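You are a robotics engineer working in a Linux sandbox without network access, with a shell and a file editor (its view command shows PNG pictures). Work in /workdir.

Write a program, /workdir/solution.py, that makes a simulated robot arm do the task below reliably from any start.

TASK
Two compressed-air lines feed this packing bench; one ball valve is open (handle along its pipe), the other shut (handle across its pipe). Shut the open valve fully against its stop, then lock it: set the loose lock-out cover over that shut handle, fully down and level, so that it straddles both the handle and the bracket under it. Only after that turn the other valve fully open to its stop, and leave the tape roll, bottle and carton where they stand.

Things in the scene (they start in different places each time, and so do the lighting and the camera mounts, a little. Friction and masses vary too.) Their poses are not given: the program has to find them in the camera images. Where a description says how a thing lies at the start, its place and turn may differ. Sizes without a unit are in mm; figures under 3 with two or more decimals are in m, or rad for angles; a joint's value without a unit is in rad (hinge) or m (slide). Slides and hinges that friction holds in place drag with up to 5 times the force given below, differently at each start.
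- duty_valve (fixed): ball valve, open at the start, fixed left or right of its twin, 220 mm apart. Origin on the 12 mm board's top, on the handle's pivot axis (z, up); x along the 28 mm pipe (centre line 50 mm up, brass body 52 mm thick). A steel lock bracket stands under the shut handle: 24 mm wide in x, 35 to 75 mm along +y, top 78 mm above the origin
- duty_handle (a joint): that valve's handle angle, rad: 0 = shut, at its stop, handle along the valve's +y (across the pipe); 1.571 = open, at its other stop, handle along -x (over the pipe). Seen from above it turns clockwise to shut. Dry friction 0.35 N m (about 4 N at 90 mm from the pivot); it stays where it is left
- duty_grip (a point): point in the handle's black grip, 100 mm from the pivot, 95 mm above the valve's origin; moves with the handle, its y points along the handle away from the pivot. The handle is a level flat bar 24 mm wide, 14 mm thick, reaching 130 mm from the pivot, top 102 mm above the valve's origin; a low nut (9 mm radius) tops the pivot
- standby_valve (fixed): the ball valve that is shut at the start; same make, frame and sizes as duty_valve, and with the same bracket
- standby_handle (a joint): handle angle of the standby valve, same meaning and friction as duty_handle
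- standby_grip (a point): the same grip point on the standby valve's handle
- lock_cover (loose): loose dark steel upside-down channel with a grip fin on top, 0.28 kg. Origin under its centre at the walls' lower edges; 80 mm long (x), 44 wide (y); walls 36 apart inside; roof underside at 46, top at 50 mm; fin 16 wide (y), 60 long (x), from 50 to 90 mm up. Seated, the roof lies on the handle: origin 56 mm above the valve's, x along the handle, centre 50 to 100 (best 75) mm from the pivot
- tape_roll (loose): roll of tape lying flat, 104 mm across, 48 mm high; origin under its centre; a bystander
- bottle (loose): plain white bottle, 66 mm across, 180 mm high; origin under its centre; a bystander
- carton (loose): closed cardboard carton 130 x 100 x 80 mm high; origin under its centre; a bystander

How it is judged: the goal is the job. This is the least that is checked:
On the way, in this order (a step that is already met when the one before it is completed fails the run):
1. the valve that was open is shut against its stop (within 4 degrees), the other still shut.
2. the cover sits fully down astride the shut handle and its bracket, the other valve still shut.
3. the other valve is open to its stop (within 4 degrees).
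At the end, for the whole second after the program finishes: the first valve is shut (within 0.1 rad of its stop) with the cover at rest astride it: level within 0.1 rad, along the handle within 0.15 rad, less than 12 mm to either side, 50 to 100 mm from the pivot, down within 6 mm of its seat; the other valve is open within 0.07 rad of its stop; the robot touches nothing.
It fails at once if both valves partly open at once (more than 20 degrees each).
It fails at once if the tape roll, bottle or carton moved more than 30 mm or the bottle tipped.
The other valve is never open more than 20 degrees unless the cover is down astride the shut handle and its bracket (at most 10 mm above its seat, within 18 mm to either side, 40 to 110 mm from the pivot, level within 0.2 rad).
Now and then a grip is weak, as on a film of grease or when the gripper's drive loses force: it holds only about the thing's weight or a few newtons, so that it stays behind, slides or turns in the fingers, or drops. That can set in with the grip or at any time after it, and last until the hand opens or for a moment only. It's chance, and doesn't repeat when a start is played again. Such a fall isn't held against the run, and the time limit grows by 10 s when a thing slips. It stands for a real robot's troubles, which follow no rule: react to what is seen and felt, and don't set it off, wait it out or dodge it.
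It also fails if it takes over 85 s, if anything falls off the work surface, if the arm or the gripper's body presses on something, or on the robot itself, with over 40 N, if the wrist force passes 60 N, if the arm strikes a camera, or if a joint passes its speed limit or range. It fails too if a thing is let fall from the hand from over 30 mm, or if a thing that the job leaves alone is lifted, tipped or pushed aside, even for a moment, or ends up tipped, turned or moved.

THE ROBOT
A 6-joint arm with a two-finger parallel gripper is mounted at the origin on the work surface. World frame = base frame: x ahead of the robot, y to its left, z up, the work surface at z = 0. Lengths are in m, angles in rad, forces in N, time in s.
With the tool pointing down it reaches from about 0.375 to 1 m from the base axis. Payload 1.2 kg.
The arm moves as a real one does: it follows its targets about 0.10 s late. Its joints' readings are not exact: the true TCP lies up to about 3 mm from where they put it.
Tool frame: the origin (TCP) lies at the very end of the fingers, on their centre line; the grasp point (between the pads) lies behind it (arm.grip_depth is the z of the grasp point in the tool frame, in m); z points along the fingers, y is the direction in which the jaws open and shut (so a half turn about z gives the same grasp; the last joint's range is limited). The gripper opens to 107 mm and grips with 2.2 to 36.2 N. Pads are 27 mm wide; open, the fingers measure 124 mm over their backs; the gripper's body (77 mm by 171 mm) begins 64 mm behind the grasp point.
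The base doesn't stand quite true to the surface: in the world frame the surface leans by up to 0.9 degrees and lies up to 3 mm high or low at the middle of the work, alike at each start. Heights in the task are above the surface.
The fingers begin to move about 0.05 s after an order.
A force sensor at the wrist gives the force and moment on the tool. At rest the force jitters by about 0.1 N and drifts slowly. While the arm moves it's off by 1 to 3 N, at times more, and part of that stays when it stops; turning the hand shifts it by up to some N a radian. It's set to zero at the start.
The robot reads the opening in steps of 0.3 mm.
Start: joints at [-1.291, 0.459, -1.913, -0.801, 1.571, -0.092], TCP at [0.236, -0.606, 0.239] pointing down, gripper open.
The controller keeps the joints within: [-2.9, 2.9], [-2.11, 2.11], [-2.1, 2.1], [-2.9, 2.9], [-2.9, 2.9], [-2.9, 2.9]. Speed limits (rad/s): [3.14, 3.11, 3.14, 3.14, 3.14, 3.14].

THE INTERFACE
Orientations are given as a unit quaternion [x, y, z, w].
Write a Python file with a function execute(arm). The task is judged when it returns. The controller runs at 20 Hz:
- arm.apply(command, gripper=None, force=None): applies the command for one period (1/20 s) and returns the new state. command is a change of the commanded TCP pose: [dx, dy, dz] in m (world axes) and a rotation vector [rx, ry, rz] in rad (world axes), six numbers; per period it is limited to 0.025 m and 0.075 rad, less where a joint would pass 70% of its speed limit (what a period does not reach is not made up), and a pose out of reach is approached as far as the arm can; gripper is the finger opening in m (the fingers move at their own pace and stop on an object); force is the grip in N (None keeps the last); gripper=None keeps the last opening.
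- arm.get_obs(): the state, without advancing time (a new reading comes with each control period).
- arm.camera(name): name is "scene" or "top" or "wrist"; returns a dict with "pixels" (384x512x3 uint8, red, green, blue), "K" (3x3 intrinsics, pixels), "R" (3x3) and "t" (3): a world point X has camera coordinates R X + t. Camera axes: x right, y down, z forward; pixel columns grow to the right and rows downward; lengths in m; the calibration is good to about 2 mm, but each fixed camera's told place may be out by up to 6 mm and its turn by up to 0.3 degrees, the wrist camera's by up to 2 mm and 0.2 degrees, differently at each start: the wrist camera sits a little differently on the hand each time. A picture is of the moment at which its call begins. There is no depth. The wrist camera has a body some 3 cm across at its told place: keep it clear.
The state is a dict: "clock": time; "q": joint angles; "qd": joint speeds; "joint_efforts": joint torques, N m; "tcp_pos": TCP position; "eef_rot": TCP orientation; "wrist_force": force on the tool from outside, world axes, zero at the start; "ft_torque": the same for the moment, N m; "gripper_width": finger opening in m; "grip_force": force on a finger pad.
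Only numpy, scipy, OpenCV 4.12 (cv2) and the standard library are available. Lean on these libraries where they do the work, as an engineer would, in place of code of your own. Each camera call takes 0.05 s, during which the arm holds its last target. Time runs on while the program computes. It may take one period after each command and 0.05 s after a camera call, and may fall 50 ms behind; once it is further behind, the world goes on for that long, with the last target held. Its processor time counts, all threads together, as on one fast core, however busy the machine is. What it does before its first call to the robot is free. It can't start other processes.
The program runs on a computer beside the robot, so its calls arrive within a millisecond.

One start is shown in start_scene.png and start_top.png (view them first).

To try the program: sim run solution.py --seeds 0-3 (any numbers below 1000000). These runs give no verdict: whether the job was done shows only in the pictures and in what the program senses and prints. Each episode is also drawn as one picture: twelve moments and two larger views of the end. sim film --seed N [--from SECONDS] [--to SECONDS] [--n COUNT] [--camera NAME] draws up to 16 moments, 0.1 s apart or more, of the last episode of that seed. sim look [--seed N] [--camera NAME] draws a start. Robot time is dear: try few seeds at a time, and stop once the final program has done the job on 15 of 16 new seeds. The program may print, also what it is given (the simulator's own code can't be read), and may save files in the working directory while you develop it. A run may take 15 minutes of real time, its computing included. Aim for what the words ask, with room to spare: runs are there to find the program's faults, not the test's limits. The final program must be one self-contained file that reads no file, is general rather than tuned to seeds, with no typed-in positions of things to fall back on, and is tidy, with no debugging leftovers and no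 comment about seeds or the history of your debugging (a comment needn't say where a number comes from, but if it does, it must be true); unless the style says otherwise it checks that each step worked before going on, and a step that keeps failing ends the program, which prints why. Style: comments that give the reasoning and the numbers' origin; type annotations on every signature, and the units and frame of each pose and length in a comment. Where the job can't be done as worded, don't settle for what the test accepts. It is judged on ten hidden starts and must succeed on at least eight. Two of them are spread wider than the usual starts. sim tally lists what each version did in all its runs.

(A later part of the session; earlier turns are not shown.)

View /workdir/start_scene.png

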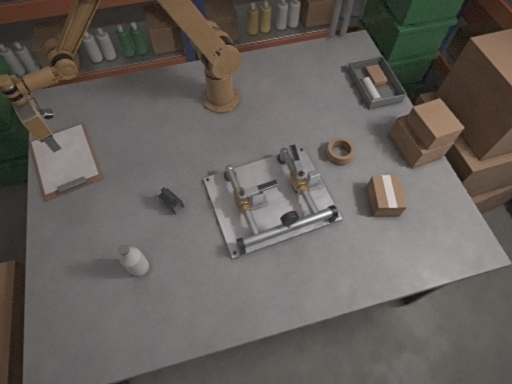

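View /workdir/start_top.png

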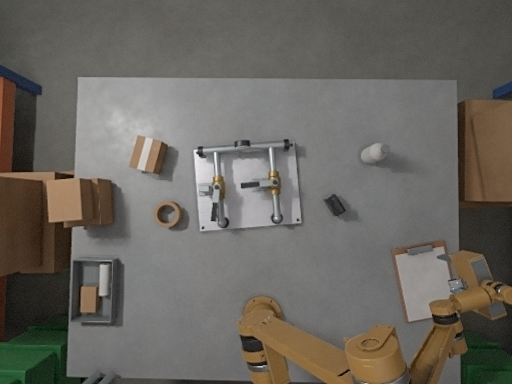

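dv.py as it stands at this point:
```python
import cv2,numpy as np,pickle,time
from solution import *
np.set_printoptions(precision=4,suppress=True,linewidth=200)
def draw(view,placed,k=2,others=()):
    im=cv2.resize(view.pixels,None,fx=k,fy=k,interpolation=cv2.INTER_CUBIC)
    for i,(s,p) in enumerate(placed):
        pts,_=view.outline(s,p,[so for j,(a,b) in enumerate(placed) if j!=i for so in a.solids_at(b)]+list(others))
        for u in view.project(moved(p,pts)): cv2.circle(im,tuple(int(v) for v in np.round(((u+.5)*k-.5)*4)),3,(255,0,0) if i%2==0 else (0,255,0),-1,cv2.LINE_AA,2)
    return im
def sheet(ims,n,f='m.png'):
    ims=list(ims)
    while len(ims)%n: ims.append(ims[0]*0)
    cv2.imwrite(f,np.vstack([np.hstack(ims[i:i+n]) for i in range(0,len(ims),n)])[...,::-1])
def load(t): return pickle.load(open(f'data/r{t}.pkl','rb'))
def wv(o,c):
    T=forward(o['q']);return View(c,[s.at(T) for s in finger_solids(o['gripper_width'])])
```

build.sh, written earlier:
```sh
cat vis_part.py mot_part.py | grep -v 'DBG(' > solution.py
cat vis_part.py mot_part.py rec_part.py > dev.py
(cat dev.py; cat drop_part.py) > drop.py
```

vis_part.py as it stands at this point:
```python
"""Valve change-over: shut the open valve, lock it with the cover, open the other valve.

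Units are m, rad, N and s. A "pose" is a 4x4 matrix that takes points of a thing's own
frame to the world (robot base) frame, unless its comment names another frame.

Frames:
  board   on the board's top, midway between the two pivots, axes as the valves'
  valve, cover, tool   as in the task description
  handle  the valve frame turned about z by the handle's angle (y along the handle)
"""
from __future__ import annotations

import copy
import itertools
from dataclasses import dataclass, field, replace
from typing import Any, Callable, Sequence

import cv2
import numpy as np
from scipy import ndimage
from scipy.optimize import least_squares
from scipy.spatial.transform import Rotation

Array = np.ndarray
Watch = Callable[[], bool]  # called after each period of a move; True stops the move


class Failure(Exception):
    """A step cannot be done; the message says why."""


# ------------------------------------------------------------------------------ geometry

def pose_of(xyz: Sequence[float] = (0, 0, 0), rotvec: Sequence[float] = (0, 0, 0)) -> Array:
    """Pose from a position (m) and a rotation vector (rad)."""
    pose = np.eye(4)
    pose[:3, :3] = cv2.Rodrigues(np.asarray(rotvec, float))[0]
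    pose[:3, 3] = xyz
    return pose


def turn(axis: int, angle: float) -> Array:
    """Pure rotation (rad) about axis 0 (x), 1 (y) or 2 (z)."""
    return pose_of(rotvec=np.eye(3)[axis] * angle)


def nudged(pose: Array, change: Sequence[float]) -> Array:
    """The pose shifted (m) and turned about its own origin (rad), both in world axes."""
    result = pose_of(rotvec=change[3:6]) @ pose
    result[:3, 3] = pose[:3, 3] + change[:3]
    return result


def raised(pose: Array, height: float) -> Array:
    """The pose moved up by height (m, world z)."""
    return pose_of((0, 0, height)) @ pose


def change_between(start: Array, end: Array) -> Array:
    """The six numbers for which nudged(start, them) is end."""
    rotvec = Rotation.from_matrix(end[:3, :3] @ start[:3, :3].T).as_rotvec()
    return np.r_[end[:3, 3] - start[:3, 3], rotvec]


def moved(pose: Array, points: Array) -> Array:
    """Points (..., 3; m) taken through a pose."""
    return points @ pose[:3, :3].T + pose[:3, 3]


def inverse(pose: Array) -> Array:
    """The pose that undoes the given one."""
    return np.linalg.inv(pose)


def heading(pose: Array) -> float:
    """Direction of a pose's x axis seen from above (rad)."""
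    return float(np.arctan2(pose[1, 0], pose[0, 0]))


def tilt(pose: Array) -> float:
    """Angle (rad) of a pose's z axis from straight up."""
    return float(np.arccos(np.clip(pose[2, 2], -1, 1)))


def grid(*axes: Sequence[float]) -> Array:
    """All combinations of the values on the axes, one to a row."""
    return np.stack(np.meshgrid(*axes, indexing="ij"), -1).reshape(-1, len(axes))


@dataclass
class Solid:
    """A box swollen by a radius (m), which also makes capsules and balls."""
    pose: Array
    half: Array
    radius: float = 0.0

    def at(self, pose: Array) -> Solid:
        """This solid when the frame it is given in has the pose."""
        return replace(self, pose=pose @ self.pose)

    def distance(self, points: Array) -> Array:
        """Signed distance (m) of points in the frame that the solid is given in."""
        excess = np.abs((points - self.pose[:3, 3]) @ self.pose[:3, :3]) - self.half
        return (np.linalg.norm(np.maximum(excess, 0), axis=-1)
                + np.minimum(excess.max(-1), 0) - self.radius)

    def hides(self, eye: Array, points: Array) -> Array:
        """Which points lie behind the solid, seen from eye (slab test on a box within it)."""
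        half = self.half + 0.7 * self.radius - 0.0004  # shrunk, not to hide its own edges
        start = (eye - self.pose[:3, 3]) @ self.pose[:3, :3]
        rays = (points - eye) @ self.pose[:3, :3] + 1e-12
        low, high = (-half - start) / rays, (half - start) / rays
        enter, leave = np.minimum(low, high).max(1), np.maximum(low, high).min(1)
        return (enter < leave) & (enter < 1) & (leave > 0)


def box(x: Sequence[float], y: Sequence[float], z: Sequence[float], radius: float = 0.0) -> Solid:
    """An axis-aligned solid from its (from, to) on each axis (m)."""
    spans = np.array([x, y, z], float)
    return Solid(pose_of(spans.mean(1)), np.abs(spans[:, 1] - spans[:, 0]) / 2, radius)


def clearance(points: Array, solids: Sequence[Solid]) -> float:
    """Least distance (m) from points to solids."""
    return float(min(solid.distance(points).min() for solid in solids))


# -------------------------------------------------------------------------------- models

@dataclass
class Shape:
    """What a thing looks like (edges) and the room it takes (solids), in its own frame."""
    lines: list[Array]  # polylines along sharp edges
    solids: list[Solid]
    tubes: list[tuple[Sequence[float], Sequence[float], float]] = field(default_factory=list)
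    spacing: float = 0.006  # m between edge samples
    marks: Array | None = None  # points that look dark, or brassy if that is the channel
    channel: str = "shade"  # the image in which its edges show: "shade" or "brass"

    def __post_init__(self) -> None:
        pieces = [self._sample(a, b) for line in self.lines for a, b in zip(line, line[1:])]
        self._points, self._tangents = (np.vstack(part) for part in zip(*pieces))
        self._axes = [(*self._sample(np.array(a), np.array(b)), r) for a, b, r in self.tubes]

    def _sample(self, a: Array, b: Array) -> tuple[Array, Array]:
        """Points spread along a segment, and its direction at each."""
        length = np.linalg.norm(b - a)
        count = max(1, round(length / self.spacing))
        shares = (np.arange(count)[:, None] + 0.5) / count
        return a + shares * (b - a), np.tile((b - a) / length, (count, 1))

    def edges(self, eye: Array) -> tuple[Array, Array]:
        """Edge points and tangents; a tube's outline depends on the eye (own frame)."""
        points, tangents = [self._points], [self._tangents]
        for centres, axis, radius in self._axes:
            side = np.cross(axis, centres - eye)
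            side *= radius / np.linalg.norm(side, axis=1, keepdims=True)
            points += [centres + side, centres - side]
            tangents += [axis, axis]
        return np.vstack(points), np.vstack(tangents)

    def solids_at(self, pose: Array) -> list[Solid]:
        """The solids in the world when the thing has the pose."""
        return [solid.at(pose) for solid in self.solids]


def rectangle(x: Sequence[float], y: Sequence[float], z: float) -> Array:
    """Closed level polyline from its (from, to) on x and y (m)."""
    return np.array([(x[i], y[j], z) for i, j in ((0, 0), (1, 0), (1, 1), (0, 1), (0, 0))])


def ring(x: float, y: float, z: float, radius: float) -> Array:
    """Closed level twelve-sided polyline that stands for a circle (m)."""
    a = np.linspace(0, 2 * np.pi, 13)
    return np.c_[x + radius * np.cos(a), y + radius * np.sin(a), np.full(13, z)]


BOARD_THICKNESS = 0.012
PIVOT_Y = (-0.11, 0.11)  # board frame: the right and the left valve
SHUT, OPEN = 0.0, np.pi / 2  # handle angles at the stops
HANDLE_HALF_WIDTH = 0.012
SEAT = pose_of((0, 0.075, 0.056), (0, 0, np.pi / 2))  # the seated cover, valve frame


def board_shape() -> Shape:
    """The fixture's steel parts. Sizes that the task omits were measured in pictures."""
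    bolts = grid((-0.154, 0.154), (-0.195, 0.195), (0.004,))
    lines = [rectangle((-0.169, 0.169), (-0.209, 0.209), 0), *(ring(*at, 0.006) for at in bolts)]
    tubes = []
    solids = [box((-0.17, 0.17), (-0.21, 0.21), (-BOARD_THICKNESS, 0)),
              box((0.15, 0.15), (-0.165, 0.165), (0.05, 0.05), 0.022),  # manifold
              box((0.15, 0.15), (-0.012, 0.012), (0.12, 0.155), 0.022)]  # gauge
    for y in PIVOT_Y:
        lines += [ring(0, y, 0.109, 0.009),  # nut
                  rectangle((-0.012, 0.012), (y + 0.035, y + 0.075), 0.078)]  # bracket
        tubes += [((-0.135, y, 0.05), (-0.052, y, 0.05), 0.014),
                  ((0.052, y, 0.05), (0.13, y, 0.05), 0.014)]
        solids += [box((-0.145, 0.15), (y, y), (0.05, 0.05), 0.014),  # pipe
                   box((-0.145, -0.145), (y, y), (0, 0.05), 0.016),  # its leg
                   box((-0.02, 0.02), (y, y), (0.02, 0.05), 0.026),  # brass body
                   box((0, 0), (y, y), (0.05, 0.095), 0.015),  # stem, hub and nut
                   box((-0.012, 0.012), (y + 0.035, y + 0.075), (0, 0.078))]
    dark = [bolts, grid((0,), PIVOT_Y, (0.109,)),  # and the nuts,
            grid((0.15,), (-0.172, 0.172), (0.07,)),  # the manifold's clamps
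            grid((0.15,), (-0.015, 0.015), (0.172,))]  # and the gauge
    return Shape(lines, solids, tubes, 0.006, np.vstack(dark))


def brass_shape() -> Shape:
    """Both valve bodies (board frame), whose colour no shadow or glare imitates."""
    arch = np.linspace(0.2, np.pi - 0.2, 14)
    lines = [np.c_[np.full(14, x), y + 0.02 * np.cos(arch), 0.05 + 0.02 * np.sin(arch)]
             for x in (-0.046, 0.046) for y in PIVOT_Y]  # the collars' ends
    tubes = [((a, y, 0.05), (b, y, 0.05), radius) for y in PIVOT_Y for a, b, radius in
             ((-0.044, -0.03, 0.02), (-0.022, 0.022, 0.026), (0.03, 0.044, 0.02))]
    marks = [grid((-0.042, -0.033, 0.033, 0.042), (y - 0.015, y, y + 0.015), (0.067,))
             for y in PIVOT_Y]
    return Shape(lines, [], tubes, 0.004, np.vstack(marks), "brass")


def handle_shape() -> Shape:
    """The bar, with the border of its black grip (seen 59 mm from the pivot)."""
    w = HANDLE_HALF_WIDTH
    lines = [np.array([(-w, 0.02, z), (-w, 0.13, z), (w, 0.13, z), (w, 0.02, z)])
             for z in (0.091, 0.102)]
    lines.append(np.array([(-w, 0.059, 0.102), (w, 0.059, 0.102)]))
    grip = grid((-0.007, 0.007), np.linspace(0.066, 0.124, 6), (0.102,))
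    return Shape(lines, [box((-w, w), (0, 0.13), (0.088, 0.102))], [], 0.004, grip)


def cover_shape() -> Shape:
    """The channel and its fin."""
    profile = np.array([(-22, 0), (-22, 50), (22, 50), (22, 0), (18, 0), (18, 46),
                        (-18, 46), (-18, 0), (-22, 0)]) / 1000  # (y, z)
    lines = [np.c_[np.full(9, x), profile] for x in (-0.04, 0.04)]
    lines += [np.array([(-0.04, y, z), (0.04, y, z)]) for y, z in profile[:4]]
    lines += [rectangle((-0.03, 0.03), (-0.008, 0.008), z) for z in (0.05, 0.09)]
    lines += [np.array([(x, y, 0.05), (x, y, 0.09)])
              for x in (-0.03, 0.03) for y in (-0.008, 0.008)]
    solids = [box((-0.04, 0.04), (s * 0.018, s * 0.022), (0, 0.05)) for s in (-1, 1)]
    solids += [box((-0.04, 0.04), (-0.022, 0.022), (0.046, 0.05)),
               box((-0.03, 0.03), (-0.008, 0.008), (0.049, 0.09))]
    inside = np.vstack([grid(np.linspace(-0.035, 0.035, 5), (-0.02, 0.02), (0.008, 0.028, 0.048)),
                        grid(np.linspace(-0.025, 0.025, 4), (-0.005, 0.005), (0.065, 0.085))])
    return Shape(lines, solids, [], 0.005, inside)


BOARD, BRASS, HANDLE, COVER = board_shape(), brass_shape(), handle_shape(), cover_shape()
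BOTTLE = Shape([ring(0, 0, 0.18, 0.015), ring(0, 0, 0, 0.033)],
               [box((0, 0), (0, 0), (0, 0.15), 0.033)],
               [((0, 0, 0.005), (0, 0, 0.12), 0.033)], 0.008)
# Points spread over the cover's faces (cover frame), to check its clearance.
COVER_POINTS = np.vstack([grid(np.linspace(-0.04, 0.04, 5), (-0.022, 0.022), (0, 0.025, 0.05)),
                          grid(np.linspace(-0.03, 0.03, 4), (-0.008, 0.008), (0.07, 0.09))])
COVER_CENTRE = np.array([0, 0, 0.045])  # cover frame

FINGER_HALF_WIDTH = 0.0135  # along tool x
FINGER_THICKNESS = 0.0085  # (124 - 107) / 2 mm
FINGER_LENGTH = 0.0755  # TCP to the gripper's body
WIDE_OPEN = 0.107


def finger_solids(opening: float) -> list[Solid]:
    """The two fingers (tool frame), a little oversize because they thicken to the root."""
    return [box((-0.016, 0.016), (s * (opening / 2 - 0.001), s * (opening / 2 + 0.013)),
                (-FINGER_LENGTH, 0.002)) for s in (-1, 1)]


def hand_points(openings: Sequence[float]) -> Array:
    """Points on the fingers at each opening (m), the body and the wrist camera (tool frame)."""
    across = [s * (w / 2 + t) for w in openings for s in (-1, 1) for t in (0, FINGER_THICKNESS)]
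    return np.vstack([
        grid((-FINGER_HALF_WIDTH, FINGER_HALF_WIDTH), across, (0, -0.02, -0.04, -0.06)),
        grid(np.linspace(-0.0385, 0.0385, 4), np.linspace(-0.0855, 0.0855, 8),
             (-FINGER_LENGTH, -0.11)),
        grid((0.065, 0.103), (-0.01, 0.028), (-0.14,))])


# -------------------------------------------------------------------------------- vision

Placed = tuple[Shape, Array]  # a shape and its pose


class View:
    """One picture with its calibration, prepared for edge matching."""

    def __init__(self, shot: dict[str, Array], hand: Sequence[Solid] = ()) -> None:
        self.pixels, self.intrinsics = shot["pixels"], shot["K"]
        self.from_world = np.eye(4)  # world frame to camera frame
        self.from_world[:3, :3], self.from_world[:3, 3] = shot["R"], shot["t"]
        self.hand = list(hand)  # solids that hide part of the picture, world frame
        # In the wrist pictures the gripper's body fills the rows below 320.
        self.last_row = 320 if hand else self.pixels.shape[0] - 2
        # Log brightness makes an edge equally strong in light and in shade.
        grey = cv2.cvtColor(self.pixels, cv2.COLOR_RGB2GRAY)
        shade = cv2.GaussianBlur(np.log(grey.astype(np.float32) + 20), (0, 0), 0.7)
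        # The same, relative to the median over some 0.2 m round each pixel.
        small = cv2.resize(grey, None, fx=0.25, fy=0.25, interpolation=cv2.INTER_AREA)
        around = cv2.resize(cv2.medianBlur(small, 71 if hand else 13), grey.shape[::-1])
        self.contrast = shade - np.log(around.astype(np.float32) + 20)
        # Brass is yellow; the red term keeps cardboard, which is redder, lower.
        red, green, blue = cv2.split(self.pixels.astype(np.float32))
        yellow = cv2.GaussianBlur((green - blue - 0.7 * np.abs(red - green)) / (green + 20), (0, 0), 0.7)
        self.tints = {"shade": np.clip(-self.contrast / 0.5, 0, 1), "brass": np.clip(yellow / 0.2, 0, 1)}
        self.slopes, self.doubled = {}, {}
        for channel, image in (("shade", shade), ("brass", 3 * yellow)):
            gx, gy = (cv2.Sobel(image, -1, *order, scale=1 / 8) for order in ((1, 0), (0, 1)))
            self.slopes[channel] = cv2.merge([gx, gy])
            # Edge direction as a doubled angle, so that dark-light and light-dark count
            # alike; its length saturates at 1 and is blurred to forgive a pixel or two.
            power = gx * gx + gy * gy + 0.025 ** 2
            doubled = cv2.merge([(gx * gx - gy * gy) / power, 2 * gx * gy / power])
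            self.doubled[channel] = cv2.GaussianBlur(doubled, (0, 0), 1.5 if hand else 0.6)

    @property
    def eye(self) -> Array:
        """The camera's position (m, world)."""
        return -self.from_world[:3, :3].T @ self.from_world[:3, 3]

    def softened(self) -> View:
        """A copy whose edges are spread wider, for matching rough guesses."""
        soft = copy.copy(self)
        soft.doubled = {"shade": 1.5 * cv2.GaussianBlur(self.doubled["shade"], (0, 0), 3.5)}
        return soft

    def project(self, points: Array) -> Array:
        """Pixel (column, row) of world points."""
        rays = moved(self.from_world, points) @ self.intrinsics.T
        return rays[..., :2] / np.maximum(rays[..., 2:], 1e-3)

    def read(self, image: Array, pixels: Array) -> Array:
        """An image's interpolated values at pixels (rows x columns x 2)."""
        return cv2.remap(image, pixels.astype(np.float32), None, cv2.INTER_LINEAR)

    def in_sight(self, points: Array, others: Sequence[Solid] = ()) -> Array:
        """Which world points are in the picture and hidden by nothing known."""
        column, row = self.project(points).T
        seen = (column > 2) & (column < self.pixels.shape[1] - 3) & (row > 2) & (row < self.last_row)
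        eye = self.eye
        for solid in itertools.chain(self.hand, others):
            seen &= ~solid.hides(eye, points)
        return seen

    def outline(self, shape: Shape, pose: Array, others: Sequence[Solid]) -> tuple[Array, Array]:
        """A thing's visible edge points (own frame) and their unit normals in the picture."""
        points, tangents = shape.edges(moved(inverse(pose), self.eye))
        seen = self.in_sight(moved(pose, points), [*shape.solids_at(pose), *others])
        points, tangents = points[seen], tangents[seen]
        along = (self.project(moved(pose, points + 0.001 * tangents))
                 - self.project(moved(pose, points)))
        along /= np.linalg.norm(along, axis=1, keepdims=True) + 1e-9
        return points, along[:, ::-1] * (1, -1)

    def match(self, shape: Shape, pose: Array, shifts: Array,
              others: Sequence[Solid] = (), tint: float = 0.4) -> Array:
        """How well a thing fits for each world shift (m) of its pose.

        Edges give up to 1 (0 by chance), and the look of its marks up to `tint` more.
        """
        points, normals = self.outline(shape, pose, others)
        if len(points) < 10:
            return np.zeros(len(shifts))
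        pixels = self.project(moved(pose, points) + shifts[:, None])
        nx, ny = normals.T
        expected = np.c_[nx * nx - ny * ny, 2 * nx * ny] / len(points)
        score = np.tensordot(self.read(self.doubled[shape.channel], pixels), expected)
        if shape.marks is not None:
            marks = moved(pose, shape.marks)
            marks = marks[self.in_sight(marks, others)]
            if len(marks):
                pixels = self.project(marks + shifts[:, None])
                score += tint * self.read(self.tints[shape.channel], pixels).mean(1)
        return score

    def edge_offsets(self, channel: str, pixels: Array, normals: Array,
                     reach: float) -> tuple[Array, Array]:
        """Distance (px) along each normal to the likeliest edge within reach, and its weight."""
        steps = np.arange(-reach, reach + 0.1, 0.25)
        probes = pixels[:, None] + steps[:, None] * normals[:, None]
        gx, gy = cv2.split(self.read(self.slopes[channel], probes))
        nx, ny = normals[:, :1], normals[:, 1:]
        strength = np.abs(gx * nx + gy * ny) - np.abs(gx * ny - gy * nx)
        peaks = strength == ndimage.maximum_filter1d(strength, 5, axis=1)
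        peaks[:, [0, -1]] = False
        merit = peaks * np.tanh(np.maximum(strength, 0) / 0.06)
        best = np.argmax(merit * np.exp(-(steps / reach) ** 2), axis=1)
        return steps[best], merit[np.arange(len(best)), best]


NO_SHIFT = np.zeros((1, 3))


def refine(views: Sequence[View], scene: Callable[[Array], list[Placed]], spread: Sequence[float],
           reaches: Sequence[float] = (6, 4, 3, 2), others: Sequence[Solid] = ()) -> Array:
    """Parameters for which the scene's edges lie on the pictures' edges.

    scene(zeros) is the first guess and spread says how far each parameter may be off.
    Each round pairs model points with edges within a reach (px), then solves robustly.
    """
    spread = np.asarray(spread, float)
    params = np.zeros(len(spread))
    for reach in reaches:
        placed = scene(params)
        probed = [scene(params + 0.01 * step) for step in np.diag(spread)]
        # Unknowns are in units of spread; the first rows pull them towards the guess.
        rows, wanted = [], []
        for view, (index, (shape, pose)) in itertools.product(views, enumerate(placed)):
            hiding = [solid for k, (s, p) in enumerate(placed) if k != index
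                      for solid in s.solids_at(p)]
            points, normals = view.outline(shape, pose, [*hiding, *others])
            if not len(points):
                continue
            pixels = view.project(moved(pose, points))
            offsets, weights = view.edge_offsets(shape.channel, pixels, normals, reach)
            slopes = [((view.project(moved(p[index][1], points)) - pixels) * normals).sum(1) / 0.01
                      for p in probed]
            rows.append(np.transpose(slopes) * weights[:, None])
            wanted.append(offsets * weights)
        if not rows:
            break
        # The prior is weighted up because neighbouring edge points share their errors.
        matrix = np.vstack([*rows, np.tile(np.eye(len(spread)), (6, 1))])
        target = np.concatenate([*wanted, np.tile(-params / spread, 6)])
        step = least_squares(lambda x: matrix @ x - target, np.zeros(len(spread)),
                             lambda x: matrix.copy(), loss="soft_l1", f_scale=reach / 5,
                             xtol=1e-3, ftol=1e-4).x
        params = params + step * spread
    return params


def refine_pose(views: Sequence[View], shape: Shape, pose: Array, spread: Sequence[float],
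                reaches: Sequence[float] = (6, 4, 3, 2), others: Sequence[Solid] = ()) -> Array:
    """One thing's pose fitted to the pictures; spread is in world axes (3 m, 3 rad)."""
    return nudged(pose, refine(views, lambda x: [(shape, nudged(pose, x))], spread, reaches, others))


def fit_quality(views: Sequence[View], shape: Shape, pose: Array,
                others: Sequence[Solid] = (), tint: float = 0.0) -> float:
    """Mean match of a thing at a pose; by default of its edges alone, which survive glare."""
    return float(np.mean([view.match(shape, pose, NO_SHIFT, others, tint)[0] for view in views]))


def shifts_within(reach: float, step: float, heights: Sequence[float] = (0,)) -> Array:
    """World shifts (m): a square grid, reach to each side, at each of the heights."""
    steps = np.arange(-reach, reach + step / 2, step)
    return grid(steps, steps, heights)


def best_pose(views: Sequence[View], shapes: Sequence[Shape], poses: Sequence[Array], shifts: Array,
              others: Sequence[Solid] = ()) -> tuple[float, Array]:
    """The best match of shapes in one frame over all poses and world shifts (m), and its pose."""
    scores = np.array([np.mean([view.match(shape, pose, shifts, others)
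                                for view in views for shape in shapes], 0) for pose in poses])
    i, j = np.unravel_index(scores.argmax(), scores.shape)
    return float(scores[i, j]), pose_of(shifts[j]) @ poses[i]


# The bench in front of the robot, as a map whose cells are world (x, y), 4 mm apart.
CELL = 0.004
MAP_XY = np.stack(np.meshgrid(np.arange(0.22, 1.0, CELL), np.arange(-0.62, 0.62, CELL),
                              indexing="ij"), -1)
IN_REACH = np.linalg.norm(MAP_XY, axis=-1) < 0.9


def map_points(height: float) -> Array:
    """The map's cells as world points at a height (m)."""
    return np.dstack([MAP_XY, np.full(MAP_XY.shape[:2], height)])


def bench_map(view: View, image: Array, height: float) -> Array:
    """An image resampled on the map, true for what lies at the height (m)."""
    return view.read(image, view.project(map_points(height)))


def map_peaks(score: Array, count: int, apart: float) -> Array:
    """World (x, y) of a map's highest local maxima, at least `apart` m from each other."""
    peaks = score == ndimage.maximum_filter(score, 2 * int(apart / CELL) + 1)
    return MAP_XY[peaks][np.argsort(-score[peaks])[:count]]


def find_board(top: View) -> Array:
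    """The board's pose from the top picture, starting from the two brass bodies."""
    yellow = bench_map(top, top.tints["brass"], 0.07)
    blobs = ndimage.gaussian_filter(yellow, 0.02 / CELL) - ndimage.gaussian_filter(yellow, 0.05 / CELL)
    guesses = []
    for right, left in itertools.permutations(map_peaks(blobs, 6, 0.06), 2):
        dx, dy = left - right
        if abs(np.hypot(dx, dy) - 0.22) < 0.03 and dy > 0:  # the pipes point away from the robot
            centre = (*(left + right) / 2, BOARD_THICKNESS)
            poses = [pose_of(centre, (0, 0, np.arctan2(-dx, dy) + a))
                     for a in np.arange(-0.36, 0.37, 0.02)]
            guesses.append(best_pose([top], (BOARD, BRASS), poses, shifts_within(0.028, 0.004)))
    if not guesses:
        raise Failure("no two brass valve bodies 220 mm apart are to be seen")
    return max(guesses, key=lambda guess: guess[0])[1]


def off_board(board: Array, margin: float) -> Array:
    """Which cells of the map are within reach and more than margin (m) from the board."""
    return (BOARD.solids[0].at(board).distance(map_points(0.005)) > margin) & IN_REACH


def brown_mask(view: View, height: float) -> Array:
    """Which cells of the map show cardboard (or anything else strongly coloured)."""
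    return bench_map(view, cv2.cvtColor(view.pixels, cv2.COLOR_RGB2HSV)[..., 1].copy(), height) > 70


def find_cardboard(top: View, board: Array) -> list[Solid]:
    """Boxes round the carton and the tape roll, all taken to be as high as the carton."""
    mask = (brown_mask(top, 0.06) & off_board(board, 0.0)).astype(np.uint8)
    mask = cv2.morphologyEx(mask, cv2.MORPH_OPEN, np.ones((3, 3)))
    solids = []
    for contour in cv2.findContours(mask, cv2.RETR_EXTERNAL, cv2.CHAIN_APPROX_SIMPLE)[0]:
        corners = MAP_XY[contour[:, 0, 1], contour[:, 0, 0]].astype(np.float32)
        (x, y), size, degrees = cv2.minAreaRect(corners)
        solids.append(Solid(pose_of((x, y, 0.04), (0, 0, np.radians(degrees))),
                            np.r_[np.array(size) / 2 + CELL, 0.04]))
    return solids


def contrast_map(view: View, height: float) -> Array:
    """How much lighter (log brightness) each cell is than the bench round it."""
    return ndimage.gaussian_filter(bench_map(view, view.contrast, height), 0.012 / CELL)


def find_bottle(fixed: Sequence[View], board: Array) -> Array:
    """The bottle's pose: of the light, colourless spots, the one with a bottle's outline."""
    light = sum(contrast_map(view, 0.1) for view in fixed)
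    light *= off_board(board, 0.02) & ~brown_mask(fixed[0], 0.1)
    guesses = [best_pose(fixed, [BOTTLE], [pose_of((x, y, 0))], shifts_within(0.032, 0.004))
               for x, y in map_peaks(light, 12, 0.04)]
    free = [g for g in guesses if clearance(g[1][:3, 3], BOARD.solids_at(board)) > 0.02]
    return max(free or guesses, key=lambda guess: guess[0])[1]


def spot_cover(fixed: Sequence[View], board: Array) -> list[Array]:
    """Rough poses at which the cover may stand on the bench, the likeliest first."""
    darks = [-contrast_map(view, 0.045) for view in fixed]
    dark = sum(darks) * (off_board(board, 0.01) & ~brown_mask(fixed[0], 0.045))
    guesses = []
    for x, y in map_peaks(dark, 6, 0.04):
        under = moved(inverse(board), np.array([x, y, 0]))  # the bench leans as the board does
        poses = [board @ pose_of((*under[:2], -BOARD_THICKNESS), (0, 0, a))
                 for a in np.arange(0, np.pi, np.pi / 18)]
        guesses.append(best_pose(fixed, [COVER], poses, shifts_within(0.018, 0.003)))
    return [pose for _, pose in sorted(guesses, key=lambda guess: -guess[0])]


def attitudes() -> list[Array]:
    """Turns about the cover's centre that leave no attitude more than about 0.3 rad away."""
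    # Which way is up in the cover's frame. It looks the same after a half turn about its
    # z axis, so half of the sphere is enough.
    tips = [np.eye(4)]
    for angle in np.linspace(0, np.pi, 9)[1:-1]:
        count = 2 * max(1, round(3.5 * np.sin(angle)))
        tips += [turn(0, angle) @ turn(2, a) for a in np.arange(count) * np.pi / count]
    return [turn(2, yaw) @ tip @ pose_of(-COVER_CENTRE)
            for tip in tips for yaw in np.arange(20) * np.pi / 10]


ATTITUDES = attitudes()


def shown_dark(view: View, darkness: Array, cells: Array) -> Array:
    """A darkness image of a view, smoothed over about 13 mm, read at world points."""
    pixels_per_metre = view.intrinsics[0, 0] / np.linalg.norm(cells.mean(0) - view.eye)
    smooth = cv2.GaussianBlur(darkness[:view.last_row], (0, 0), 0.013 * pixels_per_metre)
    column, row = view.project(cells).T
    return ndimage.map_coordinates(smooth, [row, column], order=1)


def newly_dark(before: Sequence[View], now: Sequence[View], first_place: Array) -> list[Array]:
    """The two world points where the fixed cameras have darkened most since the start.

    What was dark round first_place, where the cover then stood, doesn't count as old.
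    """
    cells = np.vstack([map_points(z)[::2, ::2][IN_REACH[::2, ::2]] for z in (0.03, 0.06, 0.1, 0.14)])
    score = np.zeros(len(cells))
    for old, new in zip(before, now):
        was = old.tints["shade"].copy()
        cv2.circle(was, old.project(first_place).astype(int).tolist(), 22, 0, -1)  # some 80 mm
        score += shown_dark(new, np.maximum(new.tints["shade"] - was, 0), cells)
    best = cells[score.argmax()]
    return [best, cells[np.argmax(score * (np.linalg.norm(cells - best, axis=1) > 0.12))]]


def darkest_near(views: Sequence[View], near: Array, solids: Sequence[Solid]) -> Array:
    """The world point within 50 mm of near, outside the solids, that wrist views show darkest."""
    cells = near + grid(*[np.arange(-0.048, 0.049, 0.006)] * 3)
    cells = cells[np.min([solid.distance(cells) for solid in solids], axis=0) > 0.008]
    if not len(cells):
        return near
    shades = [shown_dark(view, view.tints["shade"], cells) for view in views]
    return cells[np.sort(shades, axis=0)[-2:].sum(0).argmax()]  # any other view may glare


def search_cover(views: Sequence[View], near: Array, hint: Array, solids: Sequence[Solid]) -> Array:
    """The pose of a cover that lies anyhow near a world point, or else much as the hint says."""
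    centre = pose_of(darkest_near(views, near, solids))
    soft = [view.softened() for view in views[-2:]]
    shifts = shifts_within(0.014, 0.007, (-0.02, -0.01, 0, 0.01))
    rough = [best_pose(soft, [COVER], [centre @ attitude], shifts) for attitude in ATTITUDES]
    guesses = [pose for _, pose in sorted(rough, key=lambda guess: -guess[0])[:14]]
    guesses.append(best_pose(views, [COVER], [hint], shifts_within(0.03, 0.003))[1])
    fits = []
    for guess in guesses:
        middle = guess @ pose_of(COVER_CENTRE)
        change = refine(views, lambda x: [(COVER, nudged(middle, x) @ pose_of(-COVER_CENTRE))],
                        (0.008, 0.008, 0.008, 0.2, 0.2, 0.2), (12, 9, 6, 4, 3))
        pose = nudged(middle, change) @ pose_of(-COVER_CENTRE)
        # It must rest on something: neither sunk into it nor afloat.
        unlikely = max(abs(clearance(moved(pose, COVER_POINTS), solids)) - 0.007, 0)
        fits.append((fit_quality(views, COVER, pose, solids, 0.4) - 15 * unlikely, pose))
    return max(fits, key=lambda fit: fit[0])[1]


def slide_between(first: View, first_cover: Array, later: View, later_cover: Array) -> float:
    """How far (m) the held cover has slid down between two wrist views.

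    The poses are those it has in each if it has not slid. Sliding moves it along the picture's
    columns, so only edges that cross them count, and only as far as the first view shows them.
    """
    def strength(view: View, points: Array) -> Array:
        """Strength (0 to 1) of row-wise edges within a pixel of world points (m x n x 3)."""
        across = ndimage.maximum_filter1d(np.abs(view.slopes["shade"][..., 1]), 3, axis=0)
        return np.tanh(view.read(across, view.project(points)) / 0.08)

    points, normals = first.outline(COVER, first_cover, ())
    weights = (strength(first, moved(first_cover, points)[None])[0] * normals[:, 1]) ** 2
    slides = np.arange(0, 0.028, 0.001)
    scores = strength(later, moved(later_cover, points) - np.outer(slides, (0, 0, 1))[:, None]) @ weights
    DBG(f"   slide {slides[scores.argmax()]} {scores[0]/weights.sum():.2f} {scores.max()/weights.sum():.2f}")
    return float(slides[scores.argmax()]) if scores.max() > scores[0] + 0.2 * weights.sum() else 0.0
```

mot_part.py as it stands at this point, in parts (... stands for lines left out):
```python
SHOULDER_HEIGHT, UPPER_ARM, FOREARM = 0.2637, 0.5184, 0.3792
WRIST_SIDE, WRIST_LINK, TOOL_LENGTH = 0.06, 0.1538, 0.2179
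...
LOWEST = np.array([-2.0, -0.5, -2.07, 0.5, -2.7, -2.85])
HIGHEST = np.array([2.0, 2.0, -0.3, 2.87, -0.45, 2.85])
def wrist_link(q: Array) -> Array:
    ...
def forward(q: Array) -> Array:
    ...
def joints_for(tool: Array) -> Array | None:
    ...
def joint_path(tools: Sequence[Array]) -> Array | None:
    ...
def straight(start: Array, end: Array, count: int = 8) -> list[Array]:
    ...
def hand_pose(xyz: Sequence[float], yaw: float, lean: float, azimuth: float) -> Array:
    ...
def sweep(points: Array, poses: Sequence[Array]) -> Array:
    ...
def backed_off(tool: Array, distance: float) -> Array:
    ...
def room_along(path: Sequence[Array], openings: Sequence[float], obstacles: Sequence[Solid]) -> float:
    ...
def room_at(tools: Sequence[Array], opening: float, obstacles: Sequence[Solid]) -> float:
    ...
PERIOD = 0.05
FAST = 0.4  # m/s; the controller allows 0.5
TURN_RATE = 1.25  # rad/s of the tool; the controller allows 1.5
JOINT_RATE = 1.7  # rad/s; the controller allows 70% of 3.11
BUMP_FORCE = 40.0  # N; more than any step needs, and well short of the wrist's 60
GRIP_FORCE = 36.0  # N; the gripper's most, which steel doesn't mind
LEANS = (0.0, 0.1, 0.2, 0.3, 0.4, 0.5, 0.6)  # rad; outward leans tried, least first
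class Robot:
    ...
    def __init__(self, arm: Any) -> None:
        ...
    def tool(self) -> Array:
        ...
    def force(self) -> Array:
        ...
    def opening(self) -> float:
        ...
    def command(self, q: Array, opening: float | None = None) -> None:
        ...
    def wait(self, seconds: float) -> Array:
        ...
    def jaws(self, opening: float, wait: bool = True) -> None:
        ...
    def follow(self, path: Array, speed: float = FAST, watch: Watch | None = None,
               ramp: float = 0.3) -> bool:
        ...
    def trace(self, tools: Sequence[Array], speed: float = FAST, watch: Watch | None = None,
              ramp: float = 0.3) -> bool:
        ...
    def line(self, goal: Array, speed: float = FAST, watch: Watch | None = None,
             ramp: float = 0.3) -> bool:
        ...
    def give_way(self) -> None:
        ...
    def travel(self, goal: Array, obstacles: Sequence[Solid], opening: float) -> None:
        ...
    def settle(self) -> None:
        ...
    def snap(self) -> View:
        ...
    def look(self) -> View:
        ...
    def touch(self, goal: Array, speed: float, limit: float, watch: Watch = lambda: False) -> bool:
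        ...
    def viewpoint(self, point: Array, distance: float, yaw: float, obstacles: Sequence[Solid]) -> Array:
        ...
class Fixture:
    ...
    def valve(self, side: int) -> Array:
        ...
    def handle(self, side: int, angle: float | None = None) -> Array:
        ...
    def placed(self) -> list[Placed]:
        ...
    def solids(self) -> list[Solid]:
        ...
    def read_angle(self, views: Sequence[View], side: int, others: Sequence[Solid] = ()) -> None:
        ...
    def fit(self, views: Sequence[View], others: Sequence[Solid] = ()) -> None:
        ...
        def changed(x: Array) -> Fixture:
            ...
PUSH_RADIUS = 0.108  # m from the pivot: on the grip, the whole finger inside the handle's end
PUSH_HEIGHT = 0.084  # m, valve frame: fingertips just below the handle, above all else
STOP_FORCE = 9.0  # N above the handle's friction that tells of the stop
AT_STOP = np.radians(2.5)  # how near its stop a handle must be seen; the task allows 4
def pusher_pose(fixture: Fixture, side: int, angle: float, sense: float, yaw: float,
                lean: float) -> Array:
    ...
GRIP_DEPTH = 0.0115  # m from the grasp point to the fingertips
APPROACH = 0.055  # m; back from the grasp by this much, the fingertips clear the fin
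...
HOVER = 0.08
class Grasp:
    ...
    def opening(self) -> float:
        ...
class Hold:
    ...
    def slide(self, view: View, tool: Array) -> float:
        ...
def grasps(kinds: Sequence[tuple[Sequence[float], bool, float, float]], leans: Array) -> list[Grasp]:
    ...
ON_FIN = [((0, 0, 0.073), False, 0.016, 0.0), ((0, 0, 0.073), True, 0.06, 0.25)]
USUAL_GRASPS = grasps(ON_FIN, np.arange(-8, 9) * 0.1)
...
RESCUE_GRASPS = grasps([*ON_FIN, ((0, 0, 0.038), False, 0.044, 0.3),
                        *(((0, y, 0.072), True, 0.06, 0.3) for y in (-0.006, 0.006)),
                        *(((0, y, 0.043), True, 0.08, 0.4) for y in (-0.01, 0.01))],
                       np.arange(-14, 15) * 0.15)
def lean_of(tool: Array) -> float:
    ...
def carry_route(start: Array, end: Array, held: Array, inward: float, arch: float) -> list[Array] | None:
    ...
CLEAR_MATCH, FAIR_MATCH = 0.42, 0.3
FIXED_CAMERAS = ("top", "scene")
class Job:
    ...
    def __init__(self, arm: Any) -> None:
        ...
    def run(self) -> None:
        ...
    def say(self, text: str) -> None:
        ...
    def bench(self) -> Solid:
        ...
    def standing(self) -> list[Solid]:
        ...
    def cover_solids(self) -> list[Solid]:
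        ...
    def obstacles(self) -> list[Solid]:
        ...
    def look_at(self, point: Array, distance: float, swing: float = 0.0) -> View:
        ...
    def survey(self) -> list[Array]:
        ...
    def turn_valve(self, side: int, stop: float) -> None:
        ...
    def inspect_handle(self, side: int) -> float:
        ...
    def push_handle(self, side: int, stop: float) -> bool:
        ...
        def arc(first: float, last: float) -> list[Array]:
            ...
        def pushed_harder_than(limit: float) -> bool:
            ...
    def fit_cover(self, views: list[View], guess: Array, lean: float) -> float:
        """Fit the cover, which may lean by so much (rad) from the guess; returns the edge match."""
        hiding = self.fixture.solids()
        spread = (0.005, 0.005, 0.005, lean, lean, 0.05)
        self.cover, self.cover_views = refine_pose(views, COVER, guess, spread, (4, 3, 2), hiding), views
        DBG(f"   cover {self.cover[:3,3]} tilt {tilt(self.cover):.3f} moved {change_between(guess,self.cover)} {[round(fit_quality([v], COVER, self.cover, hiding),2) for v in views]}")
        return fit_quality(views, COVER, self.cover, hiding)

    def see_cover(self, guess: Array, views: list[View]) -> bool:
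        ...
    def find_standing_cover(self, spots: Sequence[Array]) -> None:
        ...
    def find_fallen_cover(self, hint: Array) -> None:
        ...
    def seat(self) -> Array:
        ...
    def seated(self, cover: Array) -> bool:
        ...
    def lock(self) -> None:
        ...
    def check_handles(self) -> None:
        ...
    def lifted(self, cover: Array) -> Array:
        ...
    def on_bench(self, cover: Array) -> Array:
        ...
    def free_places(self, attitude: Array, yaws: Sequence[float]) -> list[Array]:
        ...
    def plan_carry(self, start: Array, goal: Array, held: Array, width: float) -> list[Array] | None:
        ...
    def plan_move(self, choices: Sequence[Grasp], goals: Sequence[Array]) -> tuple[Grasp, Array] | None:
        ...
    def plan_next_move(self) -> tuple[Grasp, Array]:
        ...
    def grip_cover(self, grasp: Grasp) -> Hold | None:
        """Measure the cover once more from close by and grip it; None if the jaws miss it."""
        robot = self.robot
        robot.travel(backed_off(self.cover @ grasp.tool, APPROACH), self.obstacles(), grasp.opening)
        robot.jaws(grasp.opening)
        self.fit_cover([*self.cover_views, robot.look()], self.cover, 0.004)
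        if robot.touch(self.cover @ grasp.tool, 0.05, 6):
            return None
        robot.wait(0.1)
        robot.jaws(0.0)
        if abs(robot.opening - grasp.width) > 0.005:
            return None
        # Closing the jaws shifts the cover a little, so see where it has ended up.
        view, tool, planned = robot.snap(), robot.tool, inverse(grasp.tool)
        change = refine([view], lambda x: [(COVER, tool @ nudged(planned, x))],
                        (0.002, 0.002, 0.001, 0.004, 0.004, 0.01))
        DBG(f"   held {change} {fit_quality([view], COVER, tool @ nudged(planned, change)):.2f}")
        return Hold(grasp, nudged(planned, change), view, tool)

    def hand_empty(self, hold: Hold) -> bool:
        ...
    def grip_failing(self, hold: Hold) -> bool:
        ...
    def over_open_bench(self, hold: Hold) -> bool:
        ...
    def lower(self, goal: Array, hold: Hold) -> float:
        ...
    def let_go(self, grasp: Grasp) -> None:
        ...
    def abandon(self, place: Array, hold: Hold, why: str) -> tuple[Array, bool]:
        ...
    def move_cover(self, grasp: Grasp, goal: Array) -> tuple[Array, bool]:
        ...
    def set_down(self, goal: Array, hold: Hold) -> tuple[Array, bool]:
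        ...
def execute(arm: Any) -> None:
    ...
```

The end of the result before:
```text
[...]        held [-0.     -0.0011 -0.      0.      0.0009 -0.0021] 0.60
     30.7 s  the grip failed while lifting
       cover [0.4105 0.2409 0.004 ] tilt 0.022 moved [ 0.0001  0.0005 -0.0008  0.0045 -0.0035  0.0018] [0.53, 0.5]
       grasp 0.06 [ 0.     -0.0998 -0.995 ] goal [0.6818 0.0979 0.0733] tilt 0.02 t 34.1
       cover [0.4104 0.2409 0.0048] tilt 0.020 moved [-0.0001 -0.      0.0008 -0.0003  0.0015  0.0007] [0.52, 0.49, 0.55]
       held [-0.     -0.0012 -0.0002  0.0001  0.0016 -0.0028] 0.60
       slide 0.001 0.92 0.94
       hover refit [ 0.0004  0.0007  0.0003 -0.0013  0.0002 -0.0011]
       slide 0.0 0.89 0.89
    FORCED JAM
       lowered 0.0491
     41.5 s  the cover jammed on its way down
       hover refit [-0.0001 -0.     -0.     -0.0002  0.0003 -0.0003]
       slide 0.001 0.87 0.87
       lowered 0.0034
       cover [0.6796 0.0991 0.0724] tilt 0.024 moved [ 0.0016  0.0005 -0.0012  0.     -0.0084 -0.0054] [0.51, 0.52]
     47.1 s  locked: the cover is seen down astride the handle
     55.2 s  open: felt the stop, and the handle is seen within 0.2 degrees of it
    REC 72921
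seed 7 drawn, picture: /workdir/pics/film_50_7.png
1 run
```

```bash
cd /workdir; python3 - <<'E'
s=open('vis_part.py').read()
def rep(a,b):
    global s
    assert s.count(a)==1,(a,s.count(a))
    s=s.replace(a,b)
a=s.index("    spread = np.asarray(spread, float)");b=s.index("def refine_pose")
s=s[:a]+'''    # The camera's mount is told to 2 mm, so views with the hand turned differently disagree
    # by a few pixels. When there are several, each has an offset (px) of its own as well.
    count = len(spread)
    spread = np.r_[spread, np.full(2 * len(views), 3.0 if len(views) > 1 else 1e-3)]
    params = np.zeros(len(spread))
    for reach in reaches:
        placed = scene(params[:count])
        probed = [scene(params[:count] + 0.01 * step) for step in np.diag(spread[:count])]
        rows, wanted = [], []  # a linear system whose unknowns are in units of spread
        for (number, view), (index, (shape, pose)) in itertools.product(enumerate(views), enumerate(placed)):
            hiding = [solid for k, (s, p) in enumerate(placed) if k != index for solid in s.solids_at(p)]
            points, normals = view.outline(shape, pose, [*hiding, *others])
            if not len(points):
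                continue
            own = slice(count + 2 * number, count + 2 * number + 2)
            pixels = view.project(moved(pose, points))
            offsets, weights = view.edge_offsets(shape.channel, pixels + params[own], normals, reach)
            slopes = np.zeros((len(points), len(spread)))
            slopes[:, own] = normals * spread[own]
            for k, probe in enumerate(probed):
                slopes[:, k] = ((view.project(moved(probe[index][1], points)) - pixels) * normals).sum(1) / 0.01
            rows.append(slopes * weights[:, None])
            wanted.append(offsets * weights)
        # The pull towards the guess counts six times, as neighbouring points share their errors.
        matrix = np.vstack([*rows, np.tile(np.eye(len(spread)), (6, 1))])
        target = np.concatenate([*wanted, np.tile(-params / spread, 6)])
        step = least_squares(lambda x: matrix @ x - target, np.zeros(len(spread)),
                             lambda x: matrix.copy(), loss="soft_l1", f_scale=reach / 5,
                             xtol=1e-3, ftol=1e-4).x
        params = params + step * spread
    return params[:count]


'''+s[b:]
rep('''    return float(np.mean([view.match(shape, pose, NO_SHIFT, others, tint)[0] for view in views]))''','''    # Of several views, each may be off by the error of the camera's mount.
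    shifts = shifts_within(0.003 if len(views) > 1 else 0, 0.0015)
    return float(np.mean([view.match(shape, pose, shifts, others, tint).max() for view in views]))''')
rep('''NO_SHIFT = np.zeros((1, 3))


''','')
open('vis_part.py','w').write(s)
s=open('mot_part.py').read()
rep("refine_pose(views, COVER, guess, spread, (4, 3, 2), hiding)","refine_pose(views, COVER, guess, spread, others=hiding)")
rep("{[round(fit_quality([v], COVER, self.cover, hiding),2) for v in views]}","{[round(fit_quality([v,v], COVER, self.cover, hiding),2) for v in views]}")
rep('''        view, tool, planned = robot.snap(), robot.tool, inverse(grasp.tool)
''','''        view, tool = robot.snap(), robot.tool
        rough = best_pose([view], [COVER], [tool @ inverse(grasp.tool)], shifts_within(0.004, 0.001))[1]
        planned = inverse(tool) @ rough
''')
rep('''DBG(f"   held {change} ''','''DBG(f"   held {change_between(inverse(grasp.tool),nudged(planned, change))} ''')
open('mot_part.py','w').write(s)
E
sh build.sh;  sim run dev.py --seeds 25-26 | grep -v -E "push lean|inspect" | cut -c1-180; for s in 10 17; do sim run drop.py --seeds $s | grep -v -E "push lean|inspect" | cut -c1-180; done
```

```text
seed 25: ran (38.56 s, 1.36 s of it while the program computed)
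  peaks (forces smoothed over 0.04 s; joint_speed as a share of its limit): {'wrist_N': 20.55, 'joint_speed': 0.45}
  printed:
      5.3 s  the left valve is the open one
       [ 0.6447 -0.0408  0.0179] [0.0136 1.5176] 0.73 0.55
     14.1 s  shut: felt the stop, and the handle is seen within 0.2 degrees of it
       cover [0.3784 0.3576 0.0001] tilt 0.011 moved [-0.0006 -0.0004 -0.0011 -0.      0.      0.0061] [0.44]
       grasp 0.016 [-0.1987  0.     -0.9801] goal [0.6511 0.1442 0.0732] tilt 0.01 t 16.0
       cover [ 0.3785  0.3583 -0.0011] tilt 0.011 moved [ 0.0001  0.0007 -0.0012 -0.0005 -0.0002 -0.0022] [0.43, 0.5]
       held [-0.001  -0.0009 -0.0001  0.0007 -0.0002  0.0002] 0.42
       slide 0.0 0.87 0.87
       hover refit [-0.003   0.0008  0.0003 -0.0024 -0.0095  0.0022]
       slide 0.0 0.77 0.77
       lowered -0.0025
       cover [0.6489 0.1445 0.0715] tilt 0.016 moved [ 0.0007 -0.0005 -0.002  -0.0069  0.0054  0.0004] [0.52, 0.45]
     28.9 s  locked: the cover is seen down astride the handle
     37.2 s  open: felt the stop, and the handle is seen within 0.0 degrees of it
    REC 37224
seed 26: ran (47.41 s, 1.81 s of it while the program computed)
  peaks (forces smoothed over 0.04 s; joint_speed as a share of its limit): {'wrist_N': 20.98, 'joint_speed': 0.39}
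  printed:
      5.5 s  the right valve is the open one
       [0.6063 0.0395 0.0168] [1.4308 0.0184] 0.82 0.52
     13.8 s  shut: felt the stop, and the handle is seen within 0.4 degrees of it
       cover [ 0.5588 -0.3022  0.0048] tilt 0.013 moved [-0.0002  0.0008 -0.0008 -0.0004 -0.      0.016 ] [0.52]
       grasp 0.016 [ 0. -0. -1.] goal [0.6083 0.0047 0.0731] tilt 0.01 t 15.2
       cover [ 0.5581 -0.3025  0.0047] tilt 0.013 moved [-0.0006 -0.0002 -0.0001 -0.0003  0.     -0.0039] [0.52, 0.45]
       held [-0.0028 -0.0004 -0.0001  0.0012  0.0002  0.0002] 0.45
     19.7 s  the grip failed while lifting
       cover [ 0.5588 -0.3039  0.0041] tilt 0.014 moved [ 0.0002 -0.001  -0.0007 -0.0042  0.      0.0477] [0.46, 0.5]
       grasp 0.016 [ 0. -0. -1.] goal [0.6083 0.0047 0.0731] tilt 0.01 t 24.2
       cover [ 0.5579 -0.3044  0.0043] tilt 0.014 moved [-0.0008 -0.0005  0.0001 -0.0001  0.0003 -0.0023] [0.45, 0.5, 0.49]
       held [-0.0012 -0.0005 -0.0003  0.0009  0.0004 -0.0003] 0.44
       slide 0.0 0.90 0.90
       hover refit [-0.0033 -0.0019  0.0005 -0.0002 -0.0006 -0.0021]
       slide 0.0 0.91 0.91
       lowered -0.0016
       cover [0.6064 0.0035 0.0716] tilt 0.014 moved [ 0.0013  0.0007 -0.0021 -0.0014  0.0003 -0.0009] [0.45, 0.54]
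     37.7 s  locked: the cover is seen down astride the handle
     46.1 s  open: felt the stop, and the handle is seen within 0.3 degrees of it
    REC 7380
seed 25 drawn, picture: /workdir/pics/film_52_25.png
seed 26 drawn, picture: /workdir/pics/film_52_26.png
2 run
seed 10: ran (33.93 s, 4.98 s of it while the program computed)
  peaks (forces smoothed over 0.04 s; joint_speed as a share of its limit): {'wrist_N': 16.35, 'joint_speed': 0.41}
  printed:
      5.2 s  the left valve is the open one
       [ 0.6022 -0.0087  0.0155] [0.0702 1.5079] 0.81 0.56
     13.4 s  shut: felt the stop, and the handle is seen within 0.3 degrees of it
       cover [ 0.3844  0.2461 -0.0009] tilt 0.010 moved [ 0.0004 -0.0009 -0.0014 -0.0003 -0.      0.0124] [0.59]
       grasp 0.016 [ 0.  0. -1.] goal [0.6201 0.1754 0.0705] tilt 0.02 t 14.9
       cover [ 0.3839  0.2479 -0.0019] tilt 0.012 moved [-0.0005  0.0018 -0.001  -0.0005 -0.0015  0.0058] [0.58, 0.41]
       held [-0.0021 -0.0014 -0.      0.0007 -0.     -0.0004] 0.45
       slide 0.0 0.89 0.89
    FORCED DROP 0.14562202020256526 [0.489  0.2295 0.2118]
     21.1 s  the grip failed on the way
       near [0.604 0.332 0.06 ]
       cover [0.6258 0.3154 0.1403] tilt 2.661 moved [-0.0005 -0.0003  0.0036  0.0043  0.019  -0.0478] [0.37, 0.35]
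       cover [ 0.6255  0.3373 -0.0105] tilt 0.117 moved [-0.0008  0.0003 -0.0028  0.011   0.0448  0.0228] [0.43, 0.22, 0.28]
     30.9 s  found the cover, tipped by 7 degrees
    stopped: the cover lies where the hand can't take it
    REC 91640
seed 10 drawn, picture: /workdir/pics/film_53_10.png
1 run
seed 17: ran (54.33 s, 4.72 s of it while the program computed)
  peaks (forces smoothed over 0.04 s; joint_speed as a share of its limit): {'wrist_N': 15.47, 'joint_speed': 0.42}
  printed:
      5.7 s  the right valve is the open one
       [ 0.6162 -0.0094  0.0174] [1.5641 0.0667] 0.78 0.52
     14.4 s  shut: felt the stop, and the handle is seen within 0.4 degrees of it
       cover [0.4062 0.2949 0.0017] tilt 0.008 moved [ 0.0002 -0.0011 -0.0015  0.001   0.0002 -0.0105] [0.47]
       grasp 0.016 [ 0.  0. -1.] goal [ 0.6143 -0.0451  0.0743] tilt 0.01 t 16.2
       cover [0.4065 0.2948 0.0014] tilt 0.008 moved [ 0.0003 -0.0001 -0.0004  0.0006  0.0003 -0.0074] [0.47, 0.45]
       held [-0.0007 -0.0002 -0.0001  0.0005  0.0001 -0.0002] 0.42
       slide 0.0 0.90 0.90
    FORCED DROP 0.15827855796487578 [0.5667 0.0996 0.2154]
     22.2 s  the grip failed on the way
       near [0.492 0.02  0.03 ]
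       cover [0.4917 0.0214 0.0138] tilt 0.036 moved [-0.0003  0.0003  0.001   0.0046  0.0035  0.001 ] [0.59, 0.46]
     28.3 s  found the cover, tipped by 2 degrees
       grasp 0.016 [ 0.  0. -1.] goal [ 0.6139 -0.0451  0.0744] tilt 0.01 t 32.5
       cover [0.4918 0.0214 0.0139] tilt 0.035 moved [ 0.0001 -0.      0.0001  0.0005  0.     -0.0022] [0.58, 0.46, 0.52]
       held [-0.0005 -0.0001 -0.0002 -0.0004  0.      0.0019] 0.47
       slide 0.0 0.91 0.91
       hover refit [ 0.0011  0.0001 -0.0008  0.001  -0.0012  0.0009]
       slide 0.0 0.93 0.93
       lowered -0.0016
       cover [ 0.6149 -0.0453  0.073 ] tilt 0.019 moved [-0.0001 -0.0003 -0.0006  0.0005 -0.005   0.0025] [0.53, 0.58]
     44.5 s  locked: the cover is seen down astride the handle
     53.0 s  open: felt the stop, and the handle is seen within 0.0 degrees of it
    REC 16528
seed 17 drawn, picture: /workdir/pics/film_54_17.png
1 run
```

```bash
cd /workdir; python3 - <<'E'
from dv import *
r=load(91640);C=r['cam'];print([(n,round(o['clock'],1)) for n,o,c in C])
sheet([c['pixels'] for n,o,c in C[-6:]],3)
E
```

View /workdir/m.png

```text
[('wrist', 0.0), ('top', 0.1), ('scene', 0.1), ('wrist', 5.2), ('wrist', 13.4), ('wrist', 14.9), ('wrist', 17.1), ('wrist', 18.8), ('wrist', 20.1), ('top', 22.9), ('scene', 22.9), ('wrist', 24.8), ('wrist', 26.6), ('wrist', 30.9)]
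```

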